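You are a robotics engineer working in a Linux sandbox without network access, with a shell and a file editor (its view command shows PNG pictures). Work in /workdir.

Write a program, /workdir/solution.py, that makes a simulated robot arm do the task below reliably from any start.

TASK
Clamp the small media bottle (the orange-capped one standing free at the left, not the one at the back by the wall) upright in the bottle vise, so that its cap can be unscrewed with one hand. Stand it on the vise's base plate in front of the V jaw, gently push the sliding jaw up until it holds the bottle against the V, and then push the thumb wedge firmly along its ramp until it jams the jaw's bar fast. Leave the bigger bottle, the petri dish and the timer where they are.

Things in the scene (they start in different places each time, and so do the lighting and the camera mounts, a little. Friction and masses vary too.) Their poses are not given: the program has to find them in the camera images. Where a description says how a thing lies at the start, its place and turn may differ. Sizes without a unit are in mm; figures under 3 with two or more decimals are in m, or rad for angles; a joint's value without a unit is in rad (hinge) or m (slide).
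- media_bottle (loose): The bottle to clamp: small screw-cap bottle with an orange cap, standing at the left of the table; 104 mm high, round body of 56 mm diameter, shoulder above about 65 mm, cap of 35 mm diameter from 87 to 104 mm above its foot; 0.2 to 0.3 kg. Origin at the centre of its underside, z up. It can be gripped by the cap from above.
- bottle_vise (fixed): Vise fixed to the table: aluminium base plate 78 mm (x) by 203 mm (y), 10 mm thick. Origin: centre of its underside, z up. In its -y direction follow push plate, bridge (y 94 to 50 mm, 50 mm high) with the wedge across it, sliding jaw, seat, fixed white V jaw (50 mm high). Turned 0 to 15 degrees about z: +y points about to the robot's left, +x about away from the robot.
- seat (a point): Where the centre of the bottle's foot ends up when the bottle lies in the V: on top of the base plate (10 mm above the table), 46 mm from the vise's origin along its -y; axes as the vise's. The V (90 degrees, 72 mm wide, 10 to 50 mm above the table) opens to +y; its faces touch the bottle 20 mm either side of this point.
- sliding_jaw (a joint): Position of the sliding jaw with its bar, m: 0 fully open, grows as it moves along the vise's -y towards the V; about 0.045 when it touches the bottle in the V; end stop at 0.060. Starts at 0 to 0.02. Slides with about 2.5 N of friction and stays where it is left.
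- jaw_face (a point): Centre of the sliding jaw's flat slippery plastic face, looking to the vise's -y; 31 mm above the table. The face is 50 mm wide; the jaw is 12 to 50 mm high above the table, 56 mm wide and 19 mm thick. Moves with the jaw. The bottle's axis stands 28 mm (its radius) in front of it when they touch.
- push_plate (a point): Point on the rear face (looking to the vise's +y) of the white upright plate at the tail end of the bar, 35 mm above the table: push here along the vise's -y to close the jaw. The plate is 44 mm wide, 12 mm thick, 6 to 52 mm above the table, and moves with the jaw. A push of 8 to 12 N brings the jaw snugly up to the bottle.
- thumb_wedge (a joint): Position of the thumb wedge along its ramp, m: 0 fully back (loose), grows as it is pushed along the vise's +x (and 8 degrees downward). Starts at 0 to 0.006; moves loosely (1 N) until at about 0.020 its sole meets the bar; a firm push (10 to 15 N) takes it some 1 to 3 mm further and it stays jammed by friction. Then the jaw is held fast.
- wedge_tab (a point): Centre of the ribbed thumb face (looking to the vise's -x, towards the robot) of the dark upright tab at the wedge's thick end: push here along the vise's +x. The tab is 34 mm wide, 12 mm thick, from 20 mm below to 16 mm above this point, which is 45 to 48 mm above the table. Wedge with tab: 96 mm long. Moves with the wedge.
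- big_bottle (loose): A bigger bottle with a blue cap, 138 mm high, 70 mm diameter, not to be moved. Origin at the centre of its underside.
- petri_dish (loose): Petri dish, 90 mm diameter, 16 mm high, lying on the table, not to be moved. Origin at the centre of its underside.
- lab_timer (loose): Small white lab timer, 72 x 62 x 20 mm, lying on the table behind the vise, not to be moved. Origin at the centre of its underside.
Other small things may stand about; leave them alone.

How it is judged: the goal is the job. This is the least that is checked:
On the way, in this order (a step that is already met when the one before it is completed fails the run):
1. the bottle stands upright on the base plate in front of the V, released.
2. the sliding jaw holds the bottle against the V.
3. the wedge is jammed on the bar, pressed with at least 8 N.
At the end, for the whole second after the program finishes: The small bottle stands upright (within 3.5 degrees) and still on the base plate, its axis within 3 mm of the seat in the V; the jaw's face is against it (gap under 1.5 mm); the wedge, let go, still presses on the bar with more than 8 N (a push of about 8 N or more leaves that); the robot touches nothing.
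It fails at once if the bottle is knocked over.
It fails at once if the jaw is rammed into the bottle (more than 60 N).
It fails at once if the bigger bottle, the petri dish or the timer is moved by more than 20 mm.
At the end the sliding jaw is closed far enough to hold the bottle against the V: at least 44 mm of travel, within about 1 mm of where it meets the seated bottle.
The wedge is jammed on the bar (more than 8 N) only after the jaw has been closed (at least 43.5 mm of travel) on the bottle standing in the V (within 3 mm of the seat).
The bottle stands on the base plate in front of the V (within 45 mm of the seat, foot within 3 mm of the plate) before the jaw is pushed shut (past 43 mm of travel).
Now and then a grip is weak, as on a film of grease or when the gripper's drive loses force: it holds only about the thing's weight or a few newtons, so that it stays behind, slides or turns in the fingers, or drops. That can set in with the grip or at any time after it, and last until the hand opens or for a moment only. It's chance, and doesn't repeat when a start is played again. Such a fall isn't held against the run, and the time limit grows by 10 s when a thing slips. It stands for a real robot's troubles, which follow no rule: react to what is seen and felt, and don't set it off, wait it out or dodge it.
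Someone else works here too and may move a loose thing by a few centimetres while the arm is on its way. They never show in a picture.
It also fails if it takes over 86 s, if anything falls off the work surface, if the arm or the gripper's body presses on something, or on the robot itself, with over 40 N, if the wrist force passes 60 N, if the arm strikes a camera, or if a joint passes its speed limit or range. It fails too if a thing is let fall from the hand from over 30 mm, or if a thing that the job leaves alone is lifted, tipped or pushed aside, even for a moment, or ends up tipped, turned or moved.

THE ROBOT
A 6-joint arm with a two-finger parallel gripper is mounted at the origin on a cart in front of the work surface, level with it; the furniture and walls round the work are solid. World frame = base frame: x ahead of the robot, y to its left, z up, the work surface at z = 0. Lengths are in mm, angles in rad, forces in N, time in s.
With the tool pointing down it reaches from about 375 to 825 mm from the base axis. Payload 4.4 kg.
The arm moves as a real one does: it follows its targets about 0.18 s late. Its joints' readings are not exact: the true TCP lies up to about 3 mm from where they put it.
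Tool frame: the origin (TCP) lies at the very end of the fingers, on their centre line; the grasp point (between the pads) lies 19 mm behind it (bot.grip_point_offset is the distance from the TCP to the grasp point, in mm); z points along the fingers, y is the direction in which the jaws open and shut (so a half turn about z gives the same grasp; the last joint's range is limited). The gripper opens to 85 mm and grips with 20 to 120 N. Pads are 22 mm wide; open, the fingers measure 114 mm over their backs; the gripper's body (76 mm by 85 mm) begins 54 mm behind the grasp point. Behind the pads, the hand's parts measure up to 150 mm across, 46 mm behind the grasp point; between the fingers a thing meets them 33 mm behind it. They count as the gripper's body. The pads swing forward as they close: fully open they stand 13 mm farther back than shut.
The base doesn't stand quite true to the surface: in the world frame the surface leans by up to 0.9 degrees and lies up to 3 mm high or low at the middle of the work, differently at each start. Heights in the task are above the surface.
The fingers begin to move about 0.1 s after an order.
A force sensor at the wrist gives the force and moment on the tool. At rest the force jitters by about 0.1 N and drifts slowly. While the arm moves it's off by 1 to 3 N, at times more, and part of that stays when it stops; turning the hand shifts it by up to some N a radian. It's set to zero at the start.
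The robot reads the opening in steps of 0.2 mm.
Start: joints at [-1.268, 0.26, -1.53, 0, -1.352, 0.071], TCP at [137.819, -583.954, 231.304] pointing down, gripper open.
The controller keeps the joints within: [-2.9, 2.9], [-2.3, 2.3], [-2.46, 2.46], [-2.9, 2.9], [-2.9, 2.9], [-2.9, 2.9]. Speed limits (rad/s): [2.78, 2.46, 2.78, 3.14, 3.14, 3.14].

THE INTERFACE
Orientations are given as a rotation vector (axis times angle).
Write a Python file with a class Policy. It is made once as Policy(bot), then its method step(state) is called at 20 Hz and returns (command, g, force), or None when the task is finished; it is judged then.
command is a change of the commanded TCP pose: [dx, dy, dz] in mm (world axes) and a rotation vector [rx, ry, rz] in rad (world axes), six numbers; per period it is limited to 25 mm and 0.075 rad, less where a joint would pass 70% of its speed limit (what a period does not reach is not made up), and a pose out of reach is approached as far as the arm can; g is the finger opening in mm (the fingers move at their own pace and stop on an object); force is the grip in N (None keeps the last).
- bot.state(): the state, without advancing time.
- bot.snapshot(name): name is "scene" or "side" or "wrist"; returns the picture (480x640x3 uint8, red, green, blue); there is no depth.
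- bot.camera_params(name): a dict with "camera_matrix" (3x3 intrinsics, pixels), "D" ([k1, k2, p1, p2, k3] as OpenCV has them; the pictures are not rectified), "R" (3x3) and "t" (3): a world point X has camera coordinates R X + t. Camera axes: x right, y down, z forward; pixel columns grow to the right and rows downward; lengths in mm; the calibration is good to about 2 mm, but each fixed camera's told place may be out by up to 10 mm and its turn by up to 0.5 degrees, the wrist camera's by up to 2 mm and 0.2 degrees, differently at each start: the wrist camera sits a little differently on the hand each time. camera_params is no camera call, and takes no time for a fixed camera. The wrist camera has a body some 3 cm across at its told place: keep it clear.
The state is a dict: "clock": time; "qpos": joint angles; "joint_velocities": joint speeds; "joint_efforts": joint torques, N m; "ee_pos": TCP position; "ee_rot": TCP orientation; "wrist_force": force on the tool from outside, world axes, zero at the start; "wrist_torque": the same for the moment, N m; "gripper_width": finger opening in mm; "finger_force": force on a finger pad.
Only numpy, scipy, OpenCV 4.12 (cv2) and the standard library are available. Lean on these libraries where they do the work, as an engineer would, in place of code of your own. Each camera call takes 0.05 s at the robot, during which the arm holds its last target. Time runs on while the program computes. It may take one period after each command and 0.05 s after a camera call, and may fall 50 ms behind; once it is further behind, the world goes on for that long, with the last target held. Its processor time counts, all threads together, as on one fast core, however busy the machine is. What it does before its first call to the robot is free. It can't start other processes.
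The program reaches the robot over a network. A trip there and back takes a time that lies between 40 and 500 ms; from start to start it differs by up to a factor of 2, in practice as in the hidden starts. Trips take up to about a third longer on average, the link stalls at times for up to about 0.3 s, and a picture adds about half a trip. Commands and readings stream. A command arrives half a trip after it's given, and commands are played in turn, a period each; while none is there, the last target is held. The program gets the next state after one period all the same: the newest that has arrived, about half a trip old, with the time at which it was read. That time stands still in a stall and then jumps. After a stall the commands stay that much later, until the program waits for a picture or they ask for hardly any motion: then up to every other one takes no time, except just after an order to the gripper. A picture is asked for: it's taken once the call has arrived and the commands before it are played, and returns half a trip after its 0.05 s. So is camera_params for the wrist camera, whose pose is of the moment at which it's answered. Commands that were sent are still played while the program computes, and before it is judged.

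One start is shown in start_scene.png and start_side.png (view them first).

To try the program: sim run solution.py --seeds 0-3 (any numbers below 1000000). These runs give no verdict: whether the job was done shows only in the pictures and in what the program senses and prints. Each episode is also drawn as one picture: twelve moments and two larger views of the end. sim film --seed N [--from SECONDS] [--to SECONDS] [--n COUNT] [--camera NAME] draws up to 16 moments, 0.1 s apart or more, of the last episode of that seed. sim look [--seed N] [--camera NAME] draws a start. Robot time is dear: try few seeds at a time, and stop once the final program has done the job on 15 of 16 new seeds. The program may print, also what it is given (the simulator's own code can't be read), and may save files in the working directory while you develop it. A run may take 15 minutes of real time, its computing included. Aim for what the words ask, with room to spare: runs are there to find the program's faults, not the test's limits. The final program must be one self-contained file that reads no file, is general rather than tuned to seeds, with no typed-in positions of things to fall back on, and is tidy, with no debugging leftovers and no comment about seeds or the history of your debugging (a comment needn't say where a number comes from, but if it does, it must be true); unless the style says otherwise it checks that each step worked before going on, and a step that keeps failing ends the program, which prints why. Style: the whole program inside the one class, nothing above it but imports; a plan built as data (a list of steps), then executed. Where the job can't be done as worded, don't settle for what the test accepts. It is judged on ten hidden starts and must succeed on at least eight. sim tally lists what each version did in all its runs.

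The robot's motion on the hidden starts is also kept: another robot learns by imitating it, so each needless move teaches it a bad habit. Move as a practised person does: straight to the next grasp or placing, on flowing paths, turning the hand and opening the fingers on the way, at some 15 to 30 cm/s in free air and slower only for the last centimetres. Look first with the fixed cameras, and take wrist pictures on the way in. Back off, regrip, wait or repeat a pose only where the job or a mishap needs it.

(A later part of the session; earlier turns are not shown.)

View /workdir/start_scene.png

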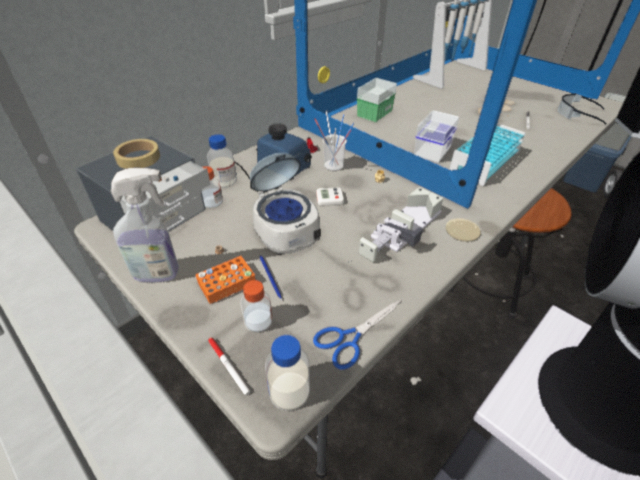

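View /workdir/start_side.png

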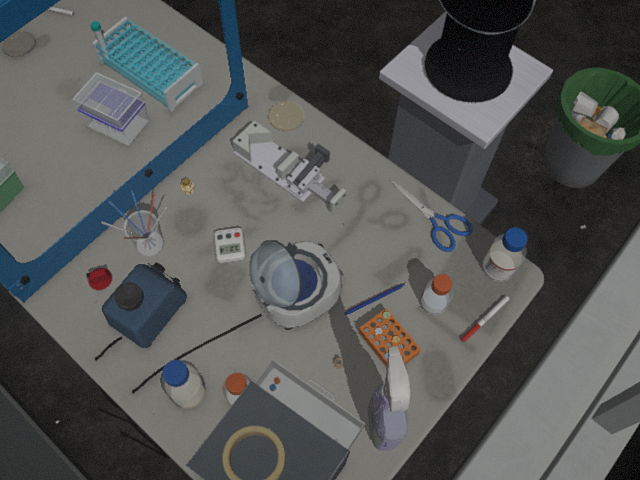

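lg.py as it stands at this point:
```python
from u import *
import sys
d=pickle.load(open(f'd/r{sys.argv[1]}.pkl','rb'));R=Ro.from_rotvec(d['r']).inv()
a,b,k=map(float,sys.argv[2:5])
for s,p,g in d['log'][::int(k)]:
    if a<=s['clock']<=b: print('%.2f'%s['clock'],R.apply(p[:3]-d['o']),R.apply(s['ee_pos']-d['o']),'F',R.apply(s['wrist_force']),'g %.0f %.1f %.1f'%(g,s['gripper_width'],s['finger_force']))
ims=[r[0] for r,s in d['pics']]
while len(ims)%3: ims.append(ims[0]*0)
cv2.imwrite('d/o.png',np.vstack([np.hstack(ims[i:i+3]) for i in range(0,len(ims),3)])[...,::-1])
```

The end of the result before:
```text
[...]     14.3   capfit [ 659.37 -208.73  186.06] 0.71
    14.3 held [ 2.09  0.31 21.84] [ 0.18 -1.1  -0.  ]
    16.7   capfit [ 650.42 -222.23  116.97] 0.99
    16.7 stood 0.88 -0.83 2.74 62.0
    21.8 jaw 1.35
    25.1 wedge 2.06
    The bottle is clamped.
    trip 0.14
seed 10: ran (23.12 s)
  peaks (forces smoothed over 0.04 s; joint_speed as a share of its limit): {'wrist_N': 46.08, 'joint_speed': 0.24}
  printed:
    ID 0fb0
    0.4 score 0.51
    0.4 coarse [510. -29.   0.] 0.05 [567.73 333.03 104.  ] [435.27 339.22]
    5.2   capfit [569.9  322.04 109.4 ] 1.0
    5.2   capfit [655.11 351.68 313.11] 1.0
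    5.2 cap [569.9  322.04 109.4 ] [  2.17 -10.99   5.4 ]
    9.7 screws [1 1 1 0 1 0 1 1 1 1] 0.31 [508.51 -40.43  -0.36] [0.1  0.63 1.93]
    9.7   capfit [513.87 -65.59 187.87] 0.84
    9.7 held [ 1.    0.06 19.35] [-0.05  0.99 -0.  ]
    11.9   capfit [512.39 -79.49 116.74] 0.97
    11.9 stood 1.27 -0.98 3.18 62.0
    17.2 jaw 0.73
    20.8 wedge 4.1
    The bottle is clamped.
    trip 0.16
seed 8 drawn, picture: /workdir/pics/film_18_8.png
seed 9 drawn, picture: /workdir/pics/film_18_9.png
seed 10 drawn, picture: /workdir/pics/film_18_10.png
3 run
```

```bash
cd /workdir; python3 lg.py f0af 5.3 25 2 | cut -c1-120; python3 lg.py 1f7b 5.3 8.5 2
```

View /workdir/d/o.png

```text
5.30 [ 59.13 433.01 149.95] [ 57.05 429.68 152.56] F [ 4.5  -0.23  0.07] g 62 84.9 0.0
5.41 [ 63.43 438.12 144.31] [ 57.18 429.95 152.88] F [ 4.42 -0.29  0.07] g 62 84.9 0.0
5.50 [ 70.27 446.25 134.78] [ 57.57 430.43 153.43] F [ 4.58 -0.15 -0.09] g 62 84.9 0.0
5.60 [ 75.   451.82 122.29] [ 58.26 431.21 154.06] F [ 4.41 -0.17  0.04] g 62 75.0 0.0
5.71 [ 76.36 453.31 108.94] [ 59.77 433.53 152.8 ] F [ 4.04 -0.59 -0.34] g 62 62.3 0.0
5.80 [ 76.42 453.28  98.09] [ 62.84 438.04 147.97] F [4.5  0.72 0.45] g 62 62.0 0.0
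5.91 [ 76.47 453.25  89.41] [ 70.8  446.52 135.94] F [4.29 0.09 0.89] g 62 62.0 0.0
6.01 [ 76.49 453.24  86.49] [ 74.79 451.54 119.02] F [5.56 0.6  0.5 ] g 62 62.0 0.0
6.10 [ 76.49 453.24  86.49] [ 76.02 453.01 105.03] F [ 3.64 -0.3  -0.35] g 62 62.0 0.0
6.20 [ 76.49 453.24  86.49] [ 78.4  454.07  96.99] F [4.73 0.71 0.22] g 0 62.0 0.0
6.31 [ 76.49 453.24  86.49] [ 77.98 453.81  91.95] F [4.84 0.65 0.08] g 0 62.0 0.0
6.40 [ 76.49 453.24  86.49] [ 76.89 453.34  89.56] F [ 4.53  0.04 -0.42] g 0 62.0 0.0
6.50 [ 76.49 453.24  86.49] [ 76.97 453.36  89.04] F [ 4.86 -0.16  0.08] g 0 52.5 0.0
6.59 [ 76.48 453.24  87.23] [ 77.2  453.4   89.02] F [ 4.59 -0.3  -0.21] g 0 38.8 0.0
7.02 [ 76.45 453.26  93.13] [ 77.21 453.43  88.93] F [ 4.16 -1.79 23.19] g 0 33.9 27.0
7.11 [ 76.38 453.3  104.95] [ 77.21 453.43  88.91] F [ 4.46 -2.02 23.38] g 0 33.9 27.0
7.22 [ 76.03 451.83 122.58] [ 77.24 453.39  88.91] F [ 4.13 -1.85 23.17] g 0 33.9 27.0
7.32 [ 74.92 445.87 140.07] [ 77.2  453.41  88.88] F [ 4.34 -1.87 23.2 ] g 0 33.9 27.0
7.41 [ 73.19 435.91 152.45] [ 75.71 452.75  89.29] F [ 4.11 -0.04 -3.07] g 0 33.9 25.0
7.51 [ 70.73 421.49 160.73] [ 69.98 450.23  94.79] F [ 4.43 -0.01 -2.76] g 0 33.9 25.1
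7.61 [ 67.34 401.32 164.76] [ 69.4  449.87 112.23] F [ 4.33  1.72 -3.39] g 0 33.9 25.1
7.71 [ 63.59 378.81 165.04] [ 73.08 447.24 136.39] F [ 4.    2.47 -2.02] g 0 33.9 25.2
7.82 [ 59.84 356.3  165.09] [ 76.66 437.16 158.82] F [5.06 1.28 0.42] g 0 33.9 25.2
7.91 [ 56.08 333.79 165.14] [ 77.75 423.18 170.26] F [ 5.42  0.57 -1.01] g 0 33.9 25.2
8.01 [ 52.33 311.28 165.19] [ 72.23 401.34 170.89] F [ 4.61  1.43 -0.02] g 0 33.9 25.2
8.12 [ 48.58 288.78 165.24] [ 62.53 374.55 166.32] F [ 3.14  1.36 -2.34] g 0 33.9 25.2
8.21 [ 44.82 266.27 165.29] [ 56.3  352.94 164.91] F [ 2.82 -1.34 -2.24] g 0 33.9 25.2
8.32 [ 41.07 243.76 165.34] [ 52.46 328.8  165.59] F [ 4.97  0.78 -1.55] g 0 33.9 25.2
8.42 [ 37.32 221.25 165.39] [ 48.96 306.52 166.31] F [ 4.68  0.88 -2.85] g 0 33.9 25.2
8.51 [ 33.56 198.74 165.44] [ 45.44 285.99 166.51] F [ 4.02  0.93 -2.39] g 0 33.9 25.2
8.61 [ 29.81 176.23 165.49] [ 41.48 263.65 166.5 ] F [ 5.16  0.99 -0.71] g 0 33.9 25.2
8.72 [ 26.06 153.72 165.54] [ 37.25 239.5  166.45] F [ 5.51 -0.06 -2.86] g 0 33.9 25.2
8.82 [ 22.3  131.21 165.59] [ 33.53 218.12 166.53] F [ 5.44  1.46 -3.73] g 0 33.9 25.2
8.90 [ 18.55 108.7  165.64] [ 30.45 200.14 166.54] F [ 5.84  0.89 -3.05] g 0 33.9 25.2
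9.01 [ 14.8   86.19 165.69] [ 26.34 176.17 166.54] F [ 4.83 -0.18 -2.27] g 0 33.9 25.2
9.12 [ 11.04  63.68 165.74] [ 22.13 151.96 166.57] F [ 4.76 -1.37 -1.55] g 0 33.9 25.2
9.22 [  7.29  41.17 165.79] [ 18.29 129.6  166.65] F [ 4.3   0.22 -3.38] g 0 33.9 25.2
9.32 [  3.54  18.66 165.84] [ 13.95 107.37 166.66] F [ 5.22 -0.04 -1.01] g 0 33.9 25.2
9.41 [ -0.21  -3.84 165.89] [  9.26  87.07 166.75] F [ 5.14 -0.01 -2.85] g 0 33.9 25.2
9.51 [ -3.61 -24.18 165.93] [  3.56  65.23 166.37] F [ 3.31  2.07 -2.23] g 0 33.9 25.2
9.61 [ -6.03 -38.74 165.97] [ -0.22  43.07 166.6 ] F [ 4.16  0.22 -1.29] g 0 33.9 25.2
9.72 [ -7.49 -47.48 165.99] [ -3.15  18.7  166.92] F [ 3.49  0.11 -0.72] g 0 33.9 25.2
9.80 [ -7.98 -50.4  165.99] [ -5.48   0.11 166.8 ] F [ 4.87 -0.5  -1.32] g 0 33.9 25.2
9.92 [ -7.98 -50.4  165.99] [ -8.56 -23.27 166.35] F [ 5.13 -0.13 -2.42] g 0 33.9 25.2
10.02 [ -7.98 -50.4  165.99] [-10.4  -37.72 166.28] F [ 3.93 -0.6  -2.14] g 0 33.9 25.2
10.11 [ -7.72 -49.96 165.59] [ -9.7  -46.05 166.42] F [ 3.78  0.03 -2.13] g 0 33.9 25.2
10.53 [ -5.7  -46.55 162.46] [ -8.6  -49.69 165.81] F [ 4.3   0.26 -2.45] g 0 33.9 25.2
10.62 [ -2.27 -40.76 156.12] [ -8.08 -49.95 166.35] F [ 4.63  0.22 -1.83] g 0 33.9 25.2
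10.73 [ -0.58 -37.98 147.02] [ -7.54 -50.18 166.88] F [ 4.49  0.05 -1.92] g 0 33.9 25.2
10.82 [ -0.46 -37.9  136.54] [ -7.52 -50.21 166.89] F [ 4.34  0.1  -2.14] g 0 33.9 25.2
10.93 [ -0.4  -37.94 126.05] [ -6.68 -48.83 165.72] F [ 2.48 -0.07 -2.35] g 0 33.9 25.2
11.02 [ -0.35 -37.96 117.6 ] [ -0.78 -45.86 162.16] F [ 5.45  0.66 -1.57] g 0 33.9 25.2
11.02 [ -0.32 -37.98 111.88] [ -0.78 -45.86 162.16] F [ 5.45  0.66 -1.57] g 0 33.9 25.2
11.02 [ -0.29 -38.   106.16] [ -0.78 -45.86 162.16] F [ 5.45  0.66 -1.57] g 0 33.9 25.2
11.32 [ -0.26 -38.02 101.48] [ -2.47 -37.67 126.74] F [ 4.34  0.19 -3.27] g 0 33.9 25.2
11.43 [ -0.25 -38.02  99.95] [ -2.47 -37.66 123.37] F [ 3.93  0.78 -2.55] g 0 33.9 25.2
11.53 [ -0.24 -38.02  98.64] [  0.54 -38.93 123.  ] F [ 5.08 -0.34 -2.  ] g 0 33.9 25.2
11.62 [ -0.24 -38.03  97.43] [  1.4  -39.25 119.72] F [ 5.19  0.16 -2.17] g 0 33.9 25.2
11.72 [ -0.23 -38.03  96.23] [  0.47 -38.94 112.94] F [ 4.75  0.28 -1.87] g 0 33.9 25.2
11.82 [ -0.22 -38.04  95.06] [ -0.72 -38.41 105.47] F [ 4.2  -0.25 -2.26] g 0 33.9 25.2
11.93 [ -0.22 -38.04  93.82] [ -1.45 -38.21 100.56] F [ 0.24 -3.88 30.41] g 0 33.9 28.0
12.03 [ -0.22 -38.04  93.82] [ -0.91 -38.42  99.8 ] F [-4.22  0.55 42.67] g 62 33.9 29.6
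12.12 [ -0.22 -38.04  93.82] [ -0.24 -38.62  99.81] F [-3.79  3.03 41.35] g 62 33.9 29.5
12.22 [ -0.22 -38.04  93.82] [  0.55 -38.95  99.77] F [-2.78  3.42 40.56] g 62 33.9 29.5
12.32 [ -0.22 -38.04  93.82] [  1.19 -39.22  99.72] F [-5.63  5.26 57.84] g 62 33.9 30.9
12.43 [ -0.21 -38.04  94.57] [  1.65 -39.4   99.  ] F [-3.63  6.49 47.85] g 62 33.9 30.6
13.01 [ -0.19 -38.04 100.43] [ -0.93 -37.96  93.19] F [ 4.73 -0.14  0.25] g 62 62.0 0.0
13.11 [ -0.13 -38.04 112.17] [ -0.9  -37.94  93.22] F [ 4.75 -0.03  0.19] g 62 62.0 0.0
13.22 [ -0.08 -37.45 126.55] [ -0.96 -37.92  93.14] F [4.56 0.22 0.15] g 62 62.0 0.0
13.31 [ -0.13 -33.2  134.96] [ -0.89 -37.95  93.31] F [4.88 0.34 0.04] g 62 62.0 0.0
13.40 [ -0.27 -24.98 138.42] [ -3.25 -37.01  95.65] F [ 3.85  0.3  -1.16] g 62 62.0 0.0
13.50 [ -0.54 -11.21 136.88] [ -5.3  -36.12 105.46] F [ 4.46 -0.55 -1.36] g 62 62.0 0.0
13.60 [ -0.94   8.22 133.17] [ -1.93 -36.76 122.3 ] F [ 4.8  -0.23 -0.01] g 62 62.0 0.0
13.71 [ -1.45  33.35 128.37] [  2.24 -34.2  137.44] F [ 4.48 -0.18 -0.15] g 62 62.0 0.0
13.82 [ -2.    60.56 123.18] [  6.19 -26.3  145.15] F [ 5.71 -0.46  1.04] g 0 62.0 0.0
13.91 [ -2.55  87.77 117.99] [  4.86 -12.84 143.35] F [5.89 0.46 1.2 ] g 0 62.0 0.0
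14.02 [ -3.11 114.98 112.79] [ -0.96  10.47 134.42] F [4.28 0.7  0.97] g 0 62.0 0.0
14.11 [ -3.66 142.18 107.6 ] [ -3.3   33.41 128.12] F [ 3.17  1.27 -0.76] g 0 53.8 0.0
14.22 [ -4.16 166.86 102.89] [ -3.71  62.29 123.4 ] F [ 6.11 -0.1   0.46] g 0 37.5 0.0
14.31 [ -4.54 185.24  97.19] [ -3.72  87.1  119.81] F [ 5.6   0.39 -0.02] g 0 23.7 0.0
14.41 [ -4.78 197.32  88.02] [ -4.1  114.22 115.21] F [ 5.46  0.14 -0.5 ] g 0 8.7 0.0
14.51 [ -4.94 204.54  75.25] [ -4.93 141.01 110.02] F [ 4.5   0.4  -0.71] g 0 0.0 0.0
14.62 [ -5.   207.03  57.95] [ -5.69 167.06 104.54] F [ 5.19  0.39 -0.6 ] g 0 0.0 0.0
14.72 [ -5.   206.59  42.57] [ -5.11 185.43  99.84] F [ 4.93  0.73 -0.53] g 0 0.0 0.0
14.75 [ -5.   205.74  32.96] [ -4.36 190.17  98.21] F [ 4.7   1.05 -0.59] g 0 0.0 0.0
14.92 [ -5.   202.54  30.  ] [ -1.65 204.03  80.68] F [ 4.48 -0.42  0.97] g 0 0.0 0.0
15.01 [ -5.   198.45  30.  ] [ -3.6  205.89  63.52] F [ 3.78 -0.37  1.41] g 0 0.0 0.0
15.12 [ -5.   194.95  30.  ] [ -7.   205.8   44.22] F [ 5.14  0.57 -1.17] g 0 0.0 0.0
15.20 [ -5.   191.45  30.  ] [ -8.38 205.7   33.71] F [ 4.57  0.73 -1.28] g 0 0.0 0.0
15.31 [ -5.   187.95  30.  ] [ -8.29 204.8   28.02] F [ 4.16  1.07 -1.1 ] g 0 0.0 0.0
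15.42 [ -5.   184.45  30.  ] [ -7.17 200.81  27.96] F [ 5.15  0.43 -0.49] g 0 0.0 0.0
15.52 [ -5.   180.95  30.  ] [ -6.93 196.25  28.22] F [4.53 0.84 0.63] g 0 0.0 0.0
15.61 [ -5.   177.45  30.  ] [ -6.61 192.43  28.92] F [ 4.71  0.66 -0.32] g 0 0.0 0.0
15.72 [ -5.   173.95  30.  ] [ -6.47 188.36  29.63] F [ 5.14  0.15 -0.15] g 0 0.0 0.0
15.81 [ -5.   170.45  30.  ] [ -6.63 185.12  29.78] F [4.69 0.02 0.31] g 0 0.0 0.0
15.90 [ -5.   166.95  30.  ] [ -6.84 181.93  29.8 ] F [ 5.12 -0.24  0.14] g 0 0.0 0.0
16.01 [ -5.   163.45  30.  ] [ -7.14 178.14  29.82] F [ 4.71 -0.03 -0.73] g 0 0.0 0.0
16.12 [ -5.   159.95  30.  ] [ -7.14 174.44  30.04] F [ 2.5   2.49 -2.1 ] g 0 -0.0 1.2
16.21 [ -5.   156.49  30.  ] [ -5.78 171.28  31.07] F [ 2.45  2.7  -1.5 ] g 0 -0.0 1.4
16.31 [ -5.   154.03  30.  ] [ -4.21 167.74  32.29] F [ 2.41  2.99 -1.89] g 0 -0.0 1.4
16.40 [ -5.   152.46  30.  ] [ -3.54 164.46  32.75] F [ 1.94  2.82 -0.31] g 0 -0.0 1.4
16.51 [ -5.   151.45  30.  ] [ -3.57 160.62  32.19] F [4.77 3.78 2.3 ] g 0 -0.0 1.4
16.60 [ -5.   150.81  30.  ] [ -3.78 157.47  31.43] F [5.38 2.9  2.18] g 0 -0.0 1.4
16.71 [ -5.  150.4  30. ] [ -4.2  154.45  30.65] F [6.08 3.61 2.71] g 0 -0.0 1.5
16.82 [ -5.   150.13  30.  ] [ -4.35 152.51  30.38] F [5.8  3.31 2.44] g 0 -0.0 1.5
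16.92 [ -5.  149.9  30. ] [ -4.31 151.41  30.5 ] F [ 5.55  3.28 -0.34] g 0 -0.0 1.5
17.01 [ -5.   149.66  30.  ] [ -4.32 150.81  30.55] F [ 6.38  3.11 -1.69] g 0 -0.0 1.5
17.11 [ -5.   149.44  30.  ] [ -4.32 150.35  30.56] F [ 5.94  3.88 -2.45] g 0 -0.0 1.7
17.20 [ -5.   149.22  30.  ] [ -4.31 150.06  30.61] F [ 5.19  3.91 -2.78] g 0 -0.0 1.7
17.32 [ -5.   149.01  30.  ] [ -4.42 149.71  30.66] F [ 6.78  3.81 -1.88] g 0 -0.0 1.7
17.41 [ -5.   148.79  30.  ] [ -4.56 149.49  30.84] F [ 6.03  3.71 -2.31] g 0 -0.0 1.7
17.51 [ -5.   148.57  30.  ] [ -4.58 149.2   30.9 ] F [ 5.92  3.66 -2.35] g 0 -0.0 1.7
17.60 [ -5.   148.34  30.  ] [ -4.64 149.01  30.8 ] F [6.63 3.78 1.22] g 0 -0.0 1.7
17.60 [ -5.   148.12  30.  ] [ -4.64 149.01  30.8 ] F [6.63 3.78 1.22] g 0 -0.0 1.7
17.81 [ -5.   147.91  30.  ] [ -4.72 148.55  30.5 ] F [5.83 3.84 2.23] g 0 -0.0 1.7
17.91 [ -5.   147.69  30.  ] [ -4.73 148.34  30.5 ] F [6.49 4.26 2.35] g 0 -0.0 2.0
18.02 [ -5.  147.5  30. ] [ -4.78 148.17  30.49] F [7.62 6.24 2.54] g 0 -0.0 2.9
18.11 [ -5.   147.37  30.  ] [ -4.79 148.03  30.5 ] F [8.42 8.82 3.06] g 0 -0.0 4.3
18.22 [ -5.27 147.95  30.18] [ -4.79 147.94  30.51] F [ 8.85 11.56  3.02] g 0 -0.0 5.6
18.32 [ -7.42 152.94  31.6 ] [ -4.79 147.85  30.5 ] F [ 8.81 13.75  3.13] g 0 -0.0 6.7
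18.41 [-12.92 159.22  33.74] [ -4.83 147.84  30.49] F [ 9.25 15.71  3.1 ] g 0 -0.0 7.6
18.51 [-21.78 160.85  35.18] [ -4.78 147.81  30.53] F [ 9.28 16.    3.22] g 0 -0.0 7.9
18.61 [-34.78 160.28  36.61] [ -4.74 147.81  30.54] F [ 9.32 15.78  3.49] g 0 -0.0 7.8
18.71 [-52.93 159.48  38.61] [ -5.66 149.69  31.22] F [ 4.67 -0.42 -0.37] g 0 -0.0 0.0
18.81 [-71.48 156.32  40.65] [-10.98 154.49  32.19] F [ 6.2  -0.53  0.28] g 0 0.0 0.0
18.91 [-85.26 149.11  42.18] [-23.31 158.16  33.51] F [ 5.22  0.35 -1.36] g 0 0.0 0.0
19.01 [-94.52 138.17  43.23] [-38.75 159.21  36.24] F [4.8  0.62 1.22] g 0 0.0 0.0
19.11 [-99.82 122.59  43.85] [-55.99 159.9   39.45] F [2.95 0.55 0.98] g 0 0.0 0.0
19.22 [-100.76  104.48   44.  ] [-73.83 157.05  42.71] F [ 3.85  1.3  -0.38] g 0 0.0 0.0
19.32 [-100.39   88.54   44.  ] [-86.57 149.7   45.58] F [4.85 0.54 0.31] g 0 0.0 0.0
19.42 [-99.76  77.27  44.  ] [-93.79 137.23  47.42] F [4.36 1.32 1.2 ] g 0 0.0 0.0
19.51 [-96.8   72.34  44.  ] [-98.19 122.24  47.61] F [5.84 0.12 0.34] g 0 0.0 0.0
19.62 [-92.  72.  44.] [-103.78  104.26   45.72] F [2.76 2.46 0.22] g 0 0.0 0.0
19.72 [-88.53  72.    43.51] [-105.68   89.62   44.34] F [3.85 0.91 1.27] g 0 0.0 0.0
19.80 [-85.07  72.    43.03] [-103.62   80.35   44.27] F [ 4.4  -0.01  0.05] g 0 0.0 0.0
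19.90 [-81.6   72.    42.54] [-98.41  74.13  44.54] F [3.81 0.04 1.11] g 0 0.0 0.0
20.01 [-78.14  72.    42.05] [-92.73  72.21  44.12] F [ 4.55  0.17 -0.13] g 0 0.0 0.0
20.11 [-74.67  72.    41.56] [-89.26  71.37  43.32] F [4.44 0.09 0.58] g 0 0.0 0.0
20.21 [-71.3   72.    41.09] [-86.11  70.6   42.99] F [ 4.58  0.3  -0.41] g 0 0.0 0.0
20.31 [-68.95  72.    40.76] [-82.34  70.36  43.07] F [ 4.41 -0.54  0.7 ] g 0 0.0 0.0
20.42 [-67.44  72.    40.55] [-77.94  70.75  42.98] F [ 2.86 -0.64 -0.58] g 0 -0.0 0.6
20.52 [-66.48  72.    40.41] [-74.15  71.17  42.44] F [ 2.84 -0.8  -0.01] g 0 -0.0 0.5
20.62 [-65.77  72.    40.31] [-70.88  71.42  41.71] F [ 3.8  -0.12  0.64] g 0 -0.0 0.5
20.71 [-65.03  72.    40.21] [-68.72  71.55  41.06] F [3.64 0.38 0.33] g 0 -0.0 0.4
20.82 [-64.3   72.    40.11] [-67.16  71.62  40.66] F [ 3.48 -0.07  0.44] g 0 -0.0 0.4
20.91 [-63.56  72.    40.  ] [-66.27  71.61  40.72] F [ 3.47  0.22 -0.62] g 0 0.0 0.5
21.02 [-62.82  72.    39.9 ] [-65.22  71.56  41.06] F [ 3.05  0.21 -0.64] g 0 0.0 0.5
21.11 [-62.1  72.   39.8] [-64.85  71.65  41.24] F [ 2.84 -0.12 -0.61] g 0 -0.0 0.5
21.22 [-61.38  72.    39.7 ] [-64.    71.61  41.08] F [2.28 0.05 1.33] g 0 0.0 1.0
21.31 [-60.75  72.    39.61] [-63.35  71.62  40.81] F [0.07 0.33 3.7 ] g 0 0.0 2.1
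21.41 [-60.22  72.    39.53] [-63.11  71.69  40.51] F [-0.5  -0.62  4.23] g 0 -0.0 2.5
21.52 [-59.76  72.    39.47] [-62.57  71.74  40.29] F [-2.81 -0.37  5.77] g 0 -0.0 3.4
21.62 [-59.42  72.    39.42] [-62.11  71.75  40.18] F [-4.5  -0.46  6.96] g 0 -0.0 4.3
21.72 [-59.19  72.    39.39] [-61.64  71.76  40.07] F [-6.08 -0.29  8.69] g 0 -0.0 5.0
21.82 [-59.05  72.    39.37] [-61.27  71.78  40.  ] F [-7.03 -0.26 10.05] g 0 -0.0 5.7
21.92 [-61.73  72.    40.04] [-60.95  71.8   39.91] F [-8.43 -0.43 10.88] g 0 -0.0 6.2
22.01 [-69.35  72.    42.46] [-60.8   71.79  39.82] F [-8.69 -0.53 11.62] g 0 -0.0 6.5
22.12 [-74.88  72.    48.44] [-60.56  71.82  39.81] F [-9.68 -0.56 12.07] g 0 -0.0 6.8
22.21 [-76.72  72.    58.96] [-60.55  71.8   39.8 ] F [-9.45 -0.62 11.68] g 0 -0.0 6.7
22.31 [-78.39  72.    74.62] [-60.59  71.82  40.11] F [-1.19 -2.01 -5.12] g 0 -0.0 3.0
22.41 [-79.87  72.    88.37] [-63.84  72.57  41.8 ] F [ 5.21  0.15 -0.49] g 0 0.0 0.0
22.52 [-80.75  72.    96.6 ] [-72.86  74.07  47.86] F [ 4.32  1.31 -1.59] g 0 0.0 0.0
22.61 [-81.05  72.    99.37] [-77.02  73.78  59.06] F [ 4.57  0.5  -0.32] g 0 0.0 0.0
5.32 [ 32.42 510.4  145.93] [ 40.05 514.56 156.21] F [-0.82  1.79 -0.36] g 62 84.9 0.0
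5.42 [ 23.24 505.16 136.38] [ 40.1  514.58 155.06] F [-0.15  2.09 -0.31] g 62 84.5 0.0
5.52 [ 16.98 501.59 123.92] [ 39.92 514.55 154.38] F [-0.73  1.87 -0.01] g 62 71.6 0.0
5.62 [ 15.33 500.63 110.58] [ 38.02 513.74 150.85] F [0.13 2.24 0.69] g 62 62.2 0.0
5.72 [ 15.39 500.66  99.73] [ 30.2  510.56 140.32] F [ 0.07 -0.05 -0.38] g 62 62.0 0.0
5.82 [ 15.45 500.68  91.05] [ 19.88 506.38 129.25] F [-0.82  1.71 -0.84] g 62 62.0 0.0
5.92 [ 15.47 500.69  88.14] [ 15.11 504.08 119.5 ] F [-1.47  2.36 -0.21] g 62 62.0 0.0
6.02 [ 15.47 500.69  88.14] [ 15.8  502.94 111.49] F [0.14 2.41 0.14] g 62 62.0 0.0
6.12 [ 15.47 500.69  88.14] [ 17.42 502.33 102.7 ] F [-0.59  1.95 -0.34] g 0 62.0 0.0
6.22 [ 15.47 500.69  88.14] [ 16.3  501.19  92.94] F [ 0.07  2.57 -1.26] g 0 62.0 0.0
6.32 [ 15.47 500.69  88.14] [ 14.58 500.19  87.01] F [-0.78  1.96 -0.84] g 0 61.5 0.0
6.42 [ 15.47 500.69  88.14] [ 14.46 500.07  86.15] F [-1.13  1.76 -0.75] g 0 47.6 0.0
6.52 [ 15.46 500.69  88.87] [ 14.79 500.2   86.29] F [0.41 2.95 6.33] g 0 34.1 25.5
6.88 [ 15.43 500.67  94.68] [ 14.76 500.23  86.35] F [-0.94  1.98 -2.79] g 0 34.1 25.1
6.98 [ 15.35 500.64 106.31] [ 15.11 500.34  87.3 ] F [-1.16  2.08 -2.31] g 0 33.9 25.1
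7.08 [ 15.23 499.11 123.67] [ 15.6  500.54  88.62] F [-0.87  1.53 -3.3 ] g 0 33.9 25.1
7.18 [ 15.08 493.09 141.1 ] [ 16.42 500.83  90.89] F [ 0.14  1.6  -2.9 ] g 0 33.8 25.1
7.28 [ 14.92 483.11 153.46] [ 12.8 499.4  95.9] F [-0.51  1.68 -3.75] g 0 33.5 25.1
7.38 [ 14.83 476.54 158.94] [  9.62 497.48 107.19] F [-1.19  1.08 -1.23] g 85 27.6 0.0
7.48 [ 14.79 476.52 164.77] [ 12.24 495.15 127.2 ] F [-1.78  2.02 -0.81] g 85 11.6 0.0
7.58 [ 14.72 476.49 176.65] [ 16.31 489.29 147.74] F [-1.31  2.44  0.16] g 85 0.2 0.0
7.67 [ 14.64 476.46 188.52] [ 17.74 481.21 160.06] F [-1.14  1.41  0.53] g 85 5.9 0.0
7.78 [ 14.61 476.45 194.36] [ 16.21 475.99 165.97] F [-0.97  1.89 -0.3 ] g 85 22.0 0.0
7.88 [ 14.63 477.   194.61] [ 13.28 474.81 169.41] F [-1.41  2.19 -1.78] g 85 37.0 0.0
8.23 [ 14.79 480.53 190.76] [ 16.26 475.83 197.39] F [-0.62  2.15 -0.54] g 85 84.6 0.0
8.32 [ 15.11 487.79 182.84] [ 15.91 475.72 197.89] F [-1.37  2.01 -0.78] g 85 84.9 0.0
8.43 [ 15.51 496.63 173.21] [ 15.81 475.68 197.83] F [-1.11  2.02 -0.69] g 85 84.9 0.0
```

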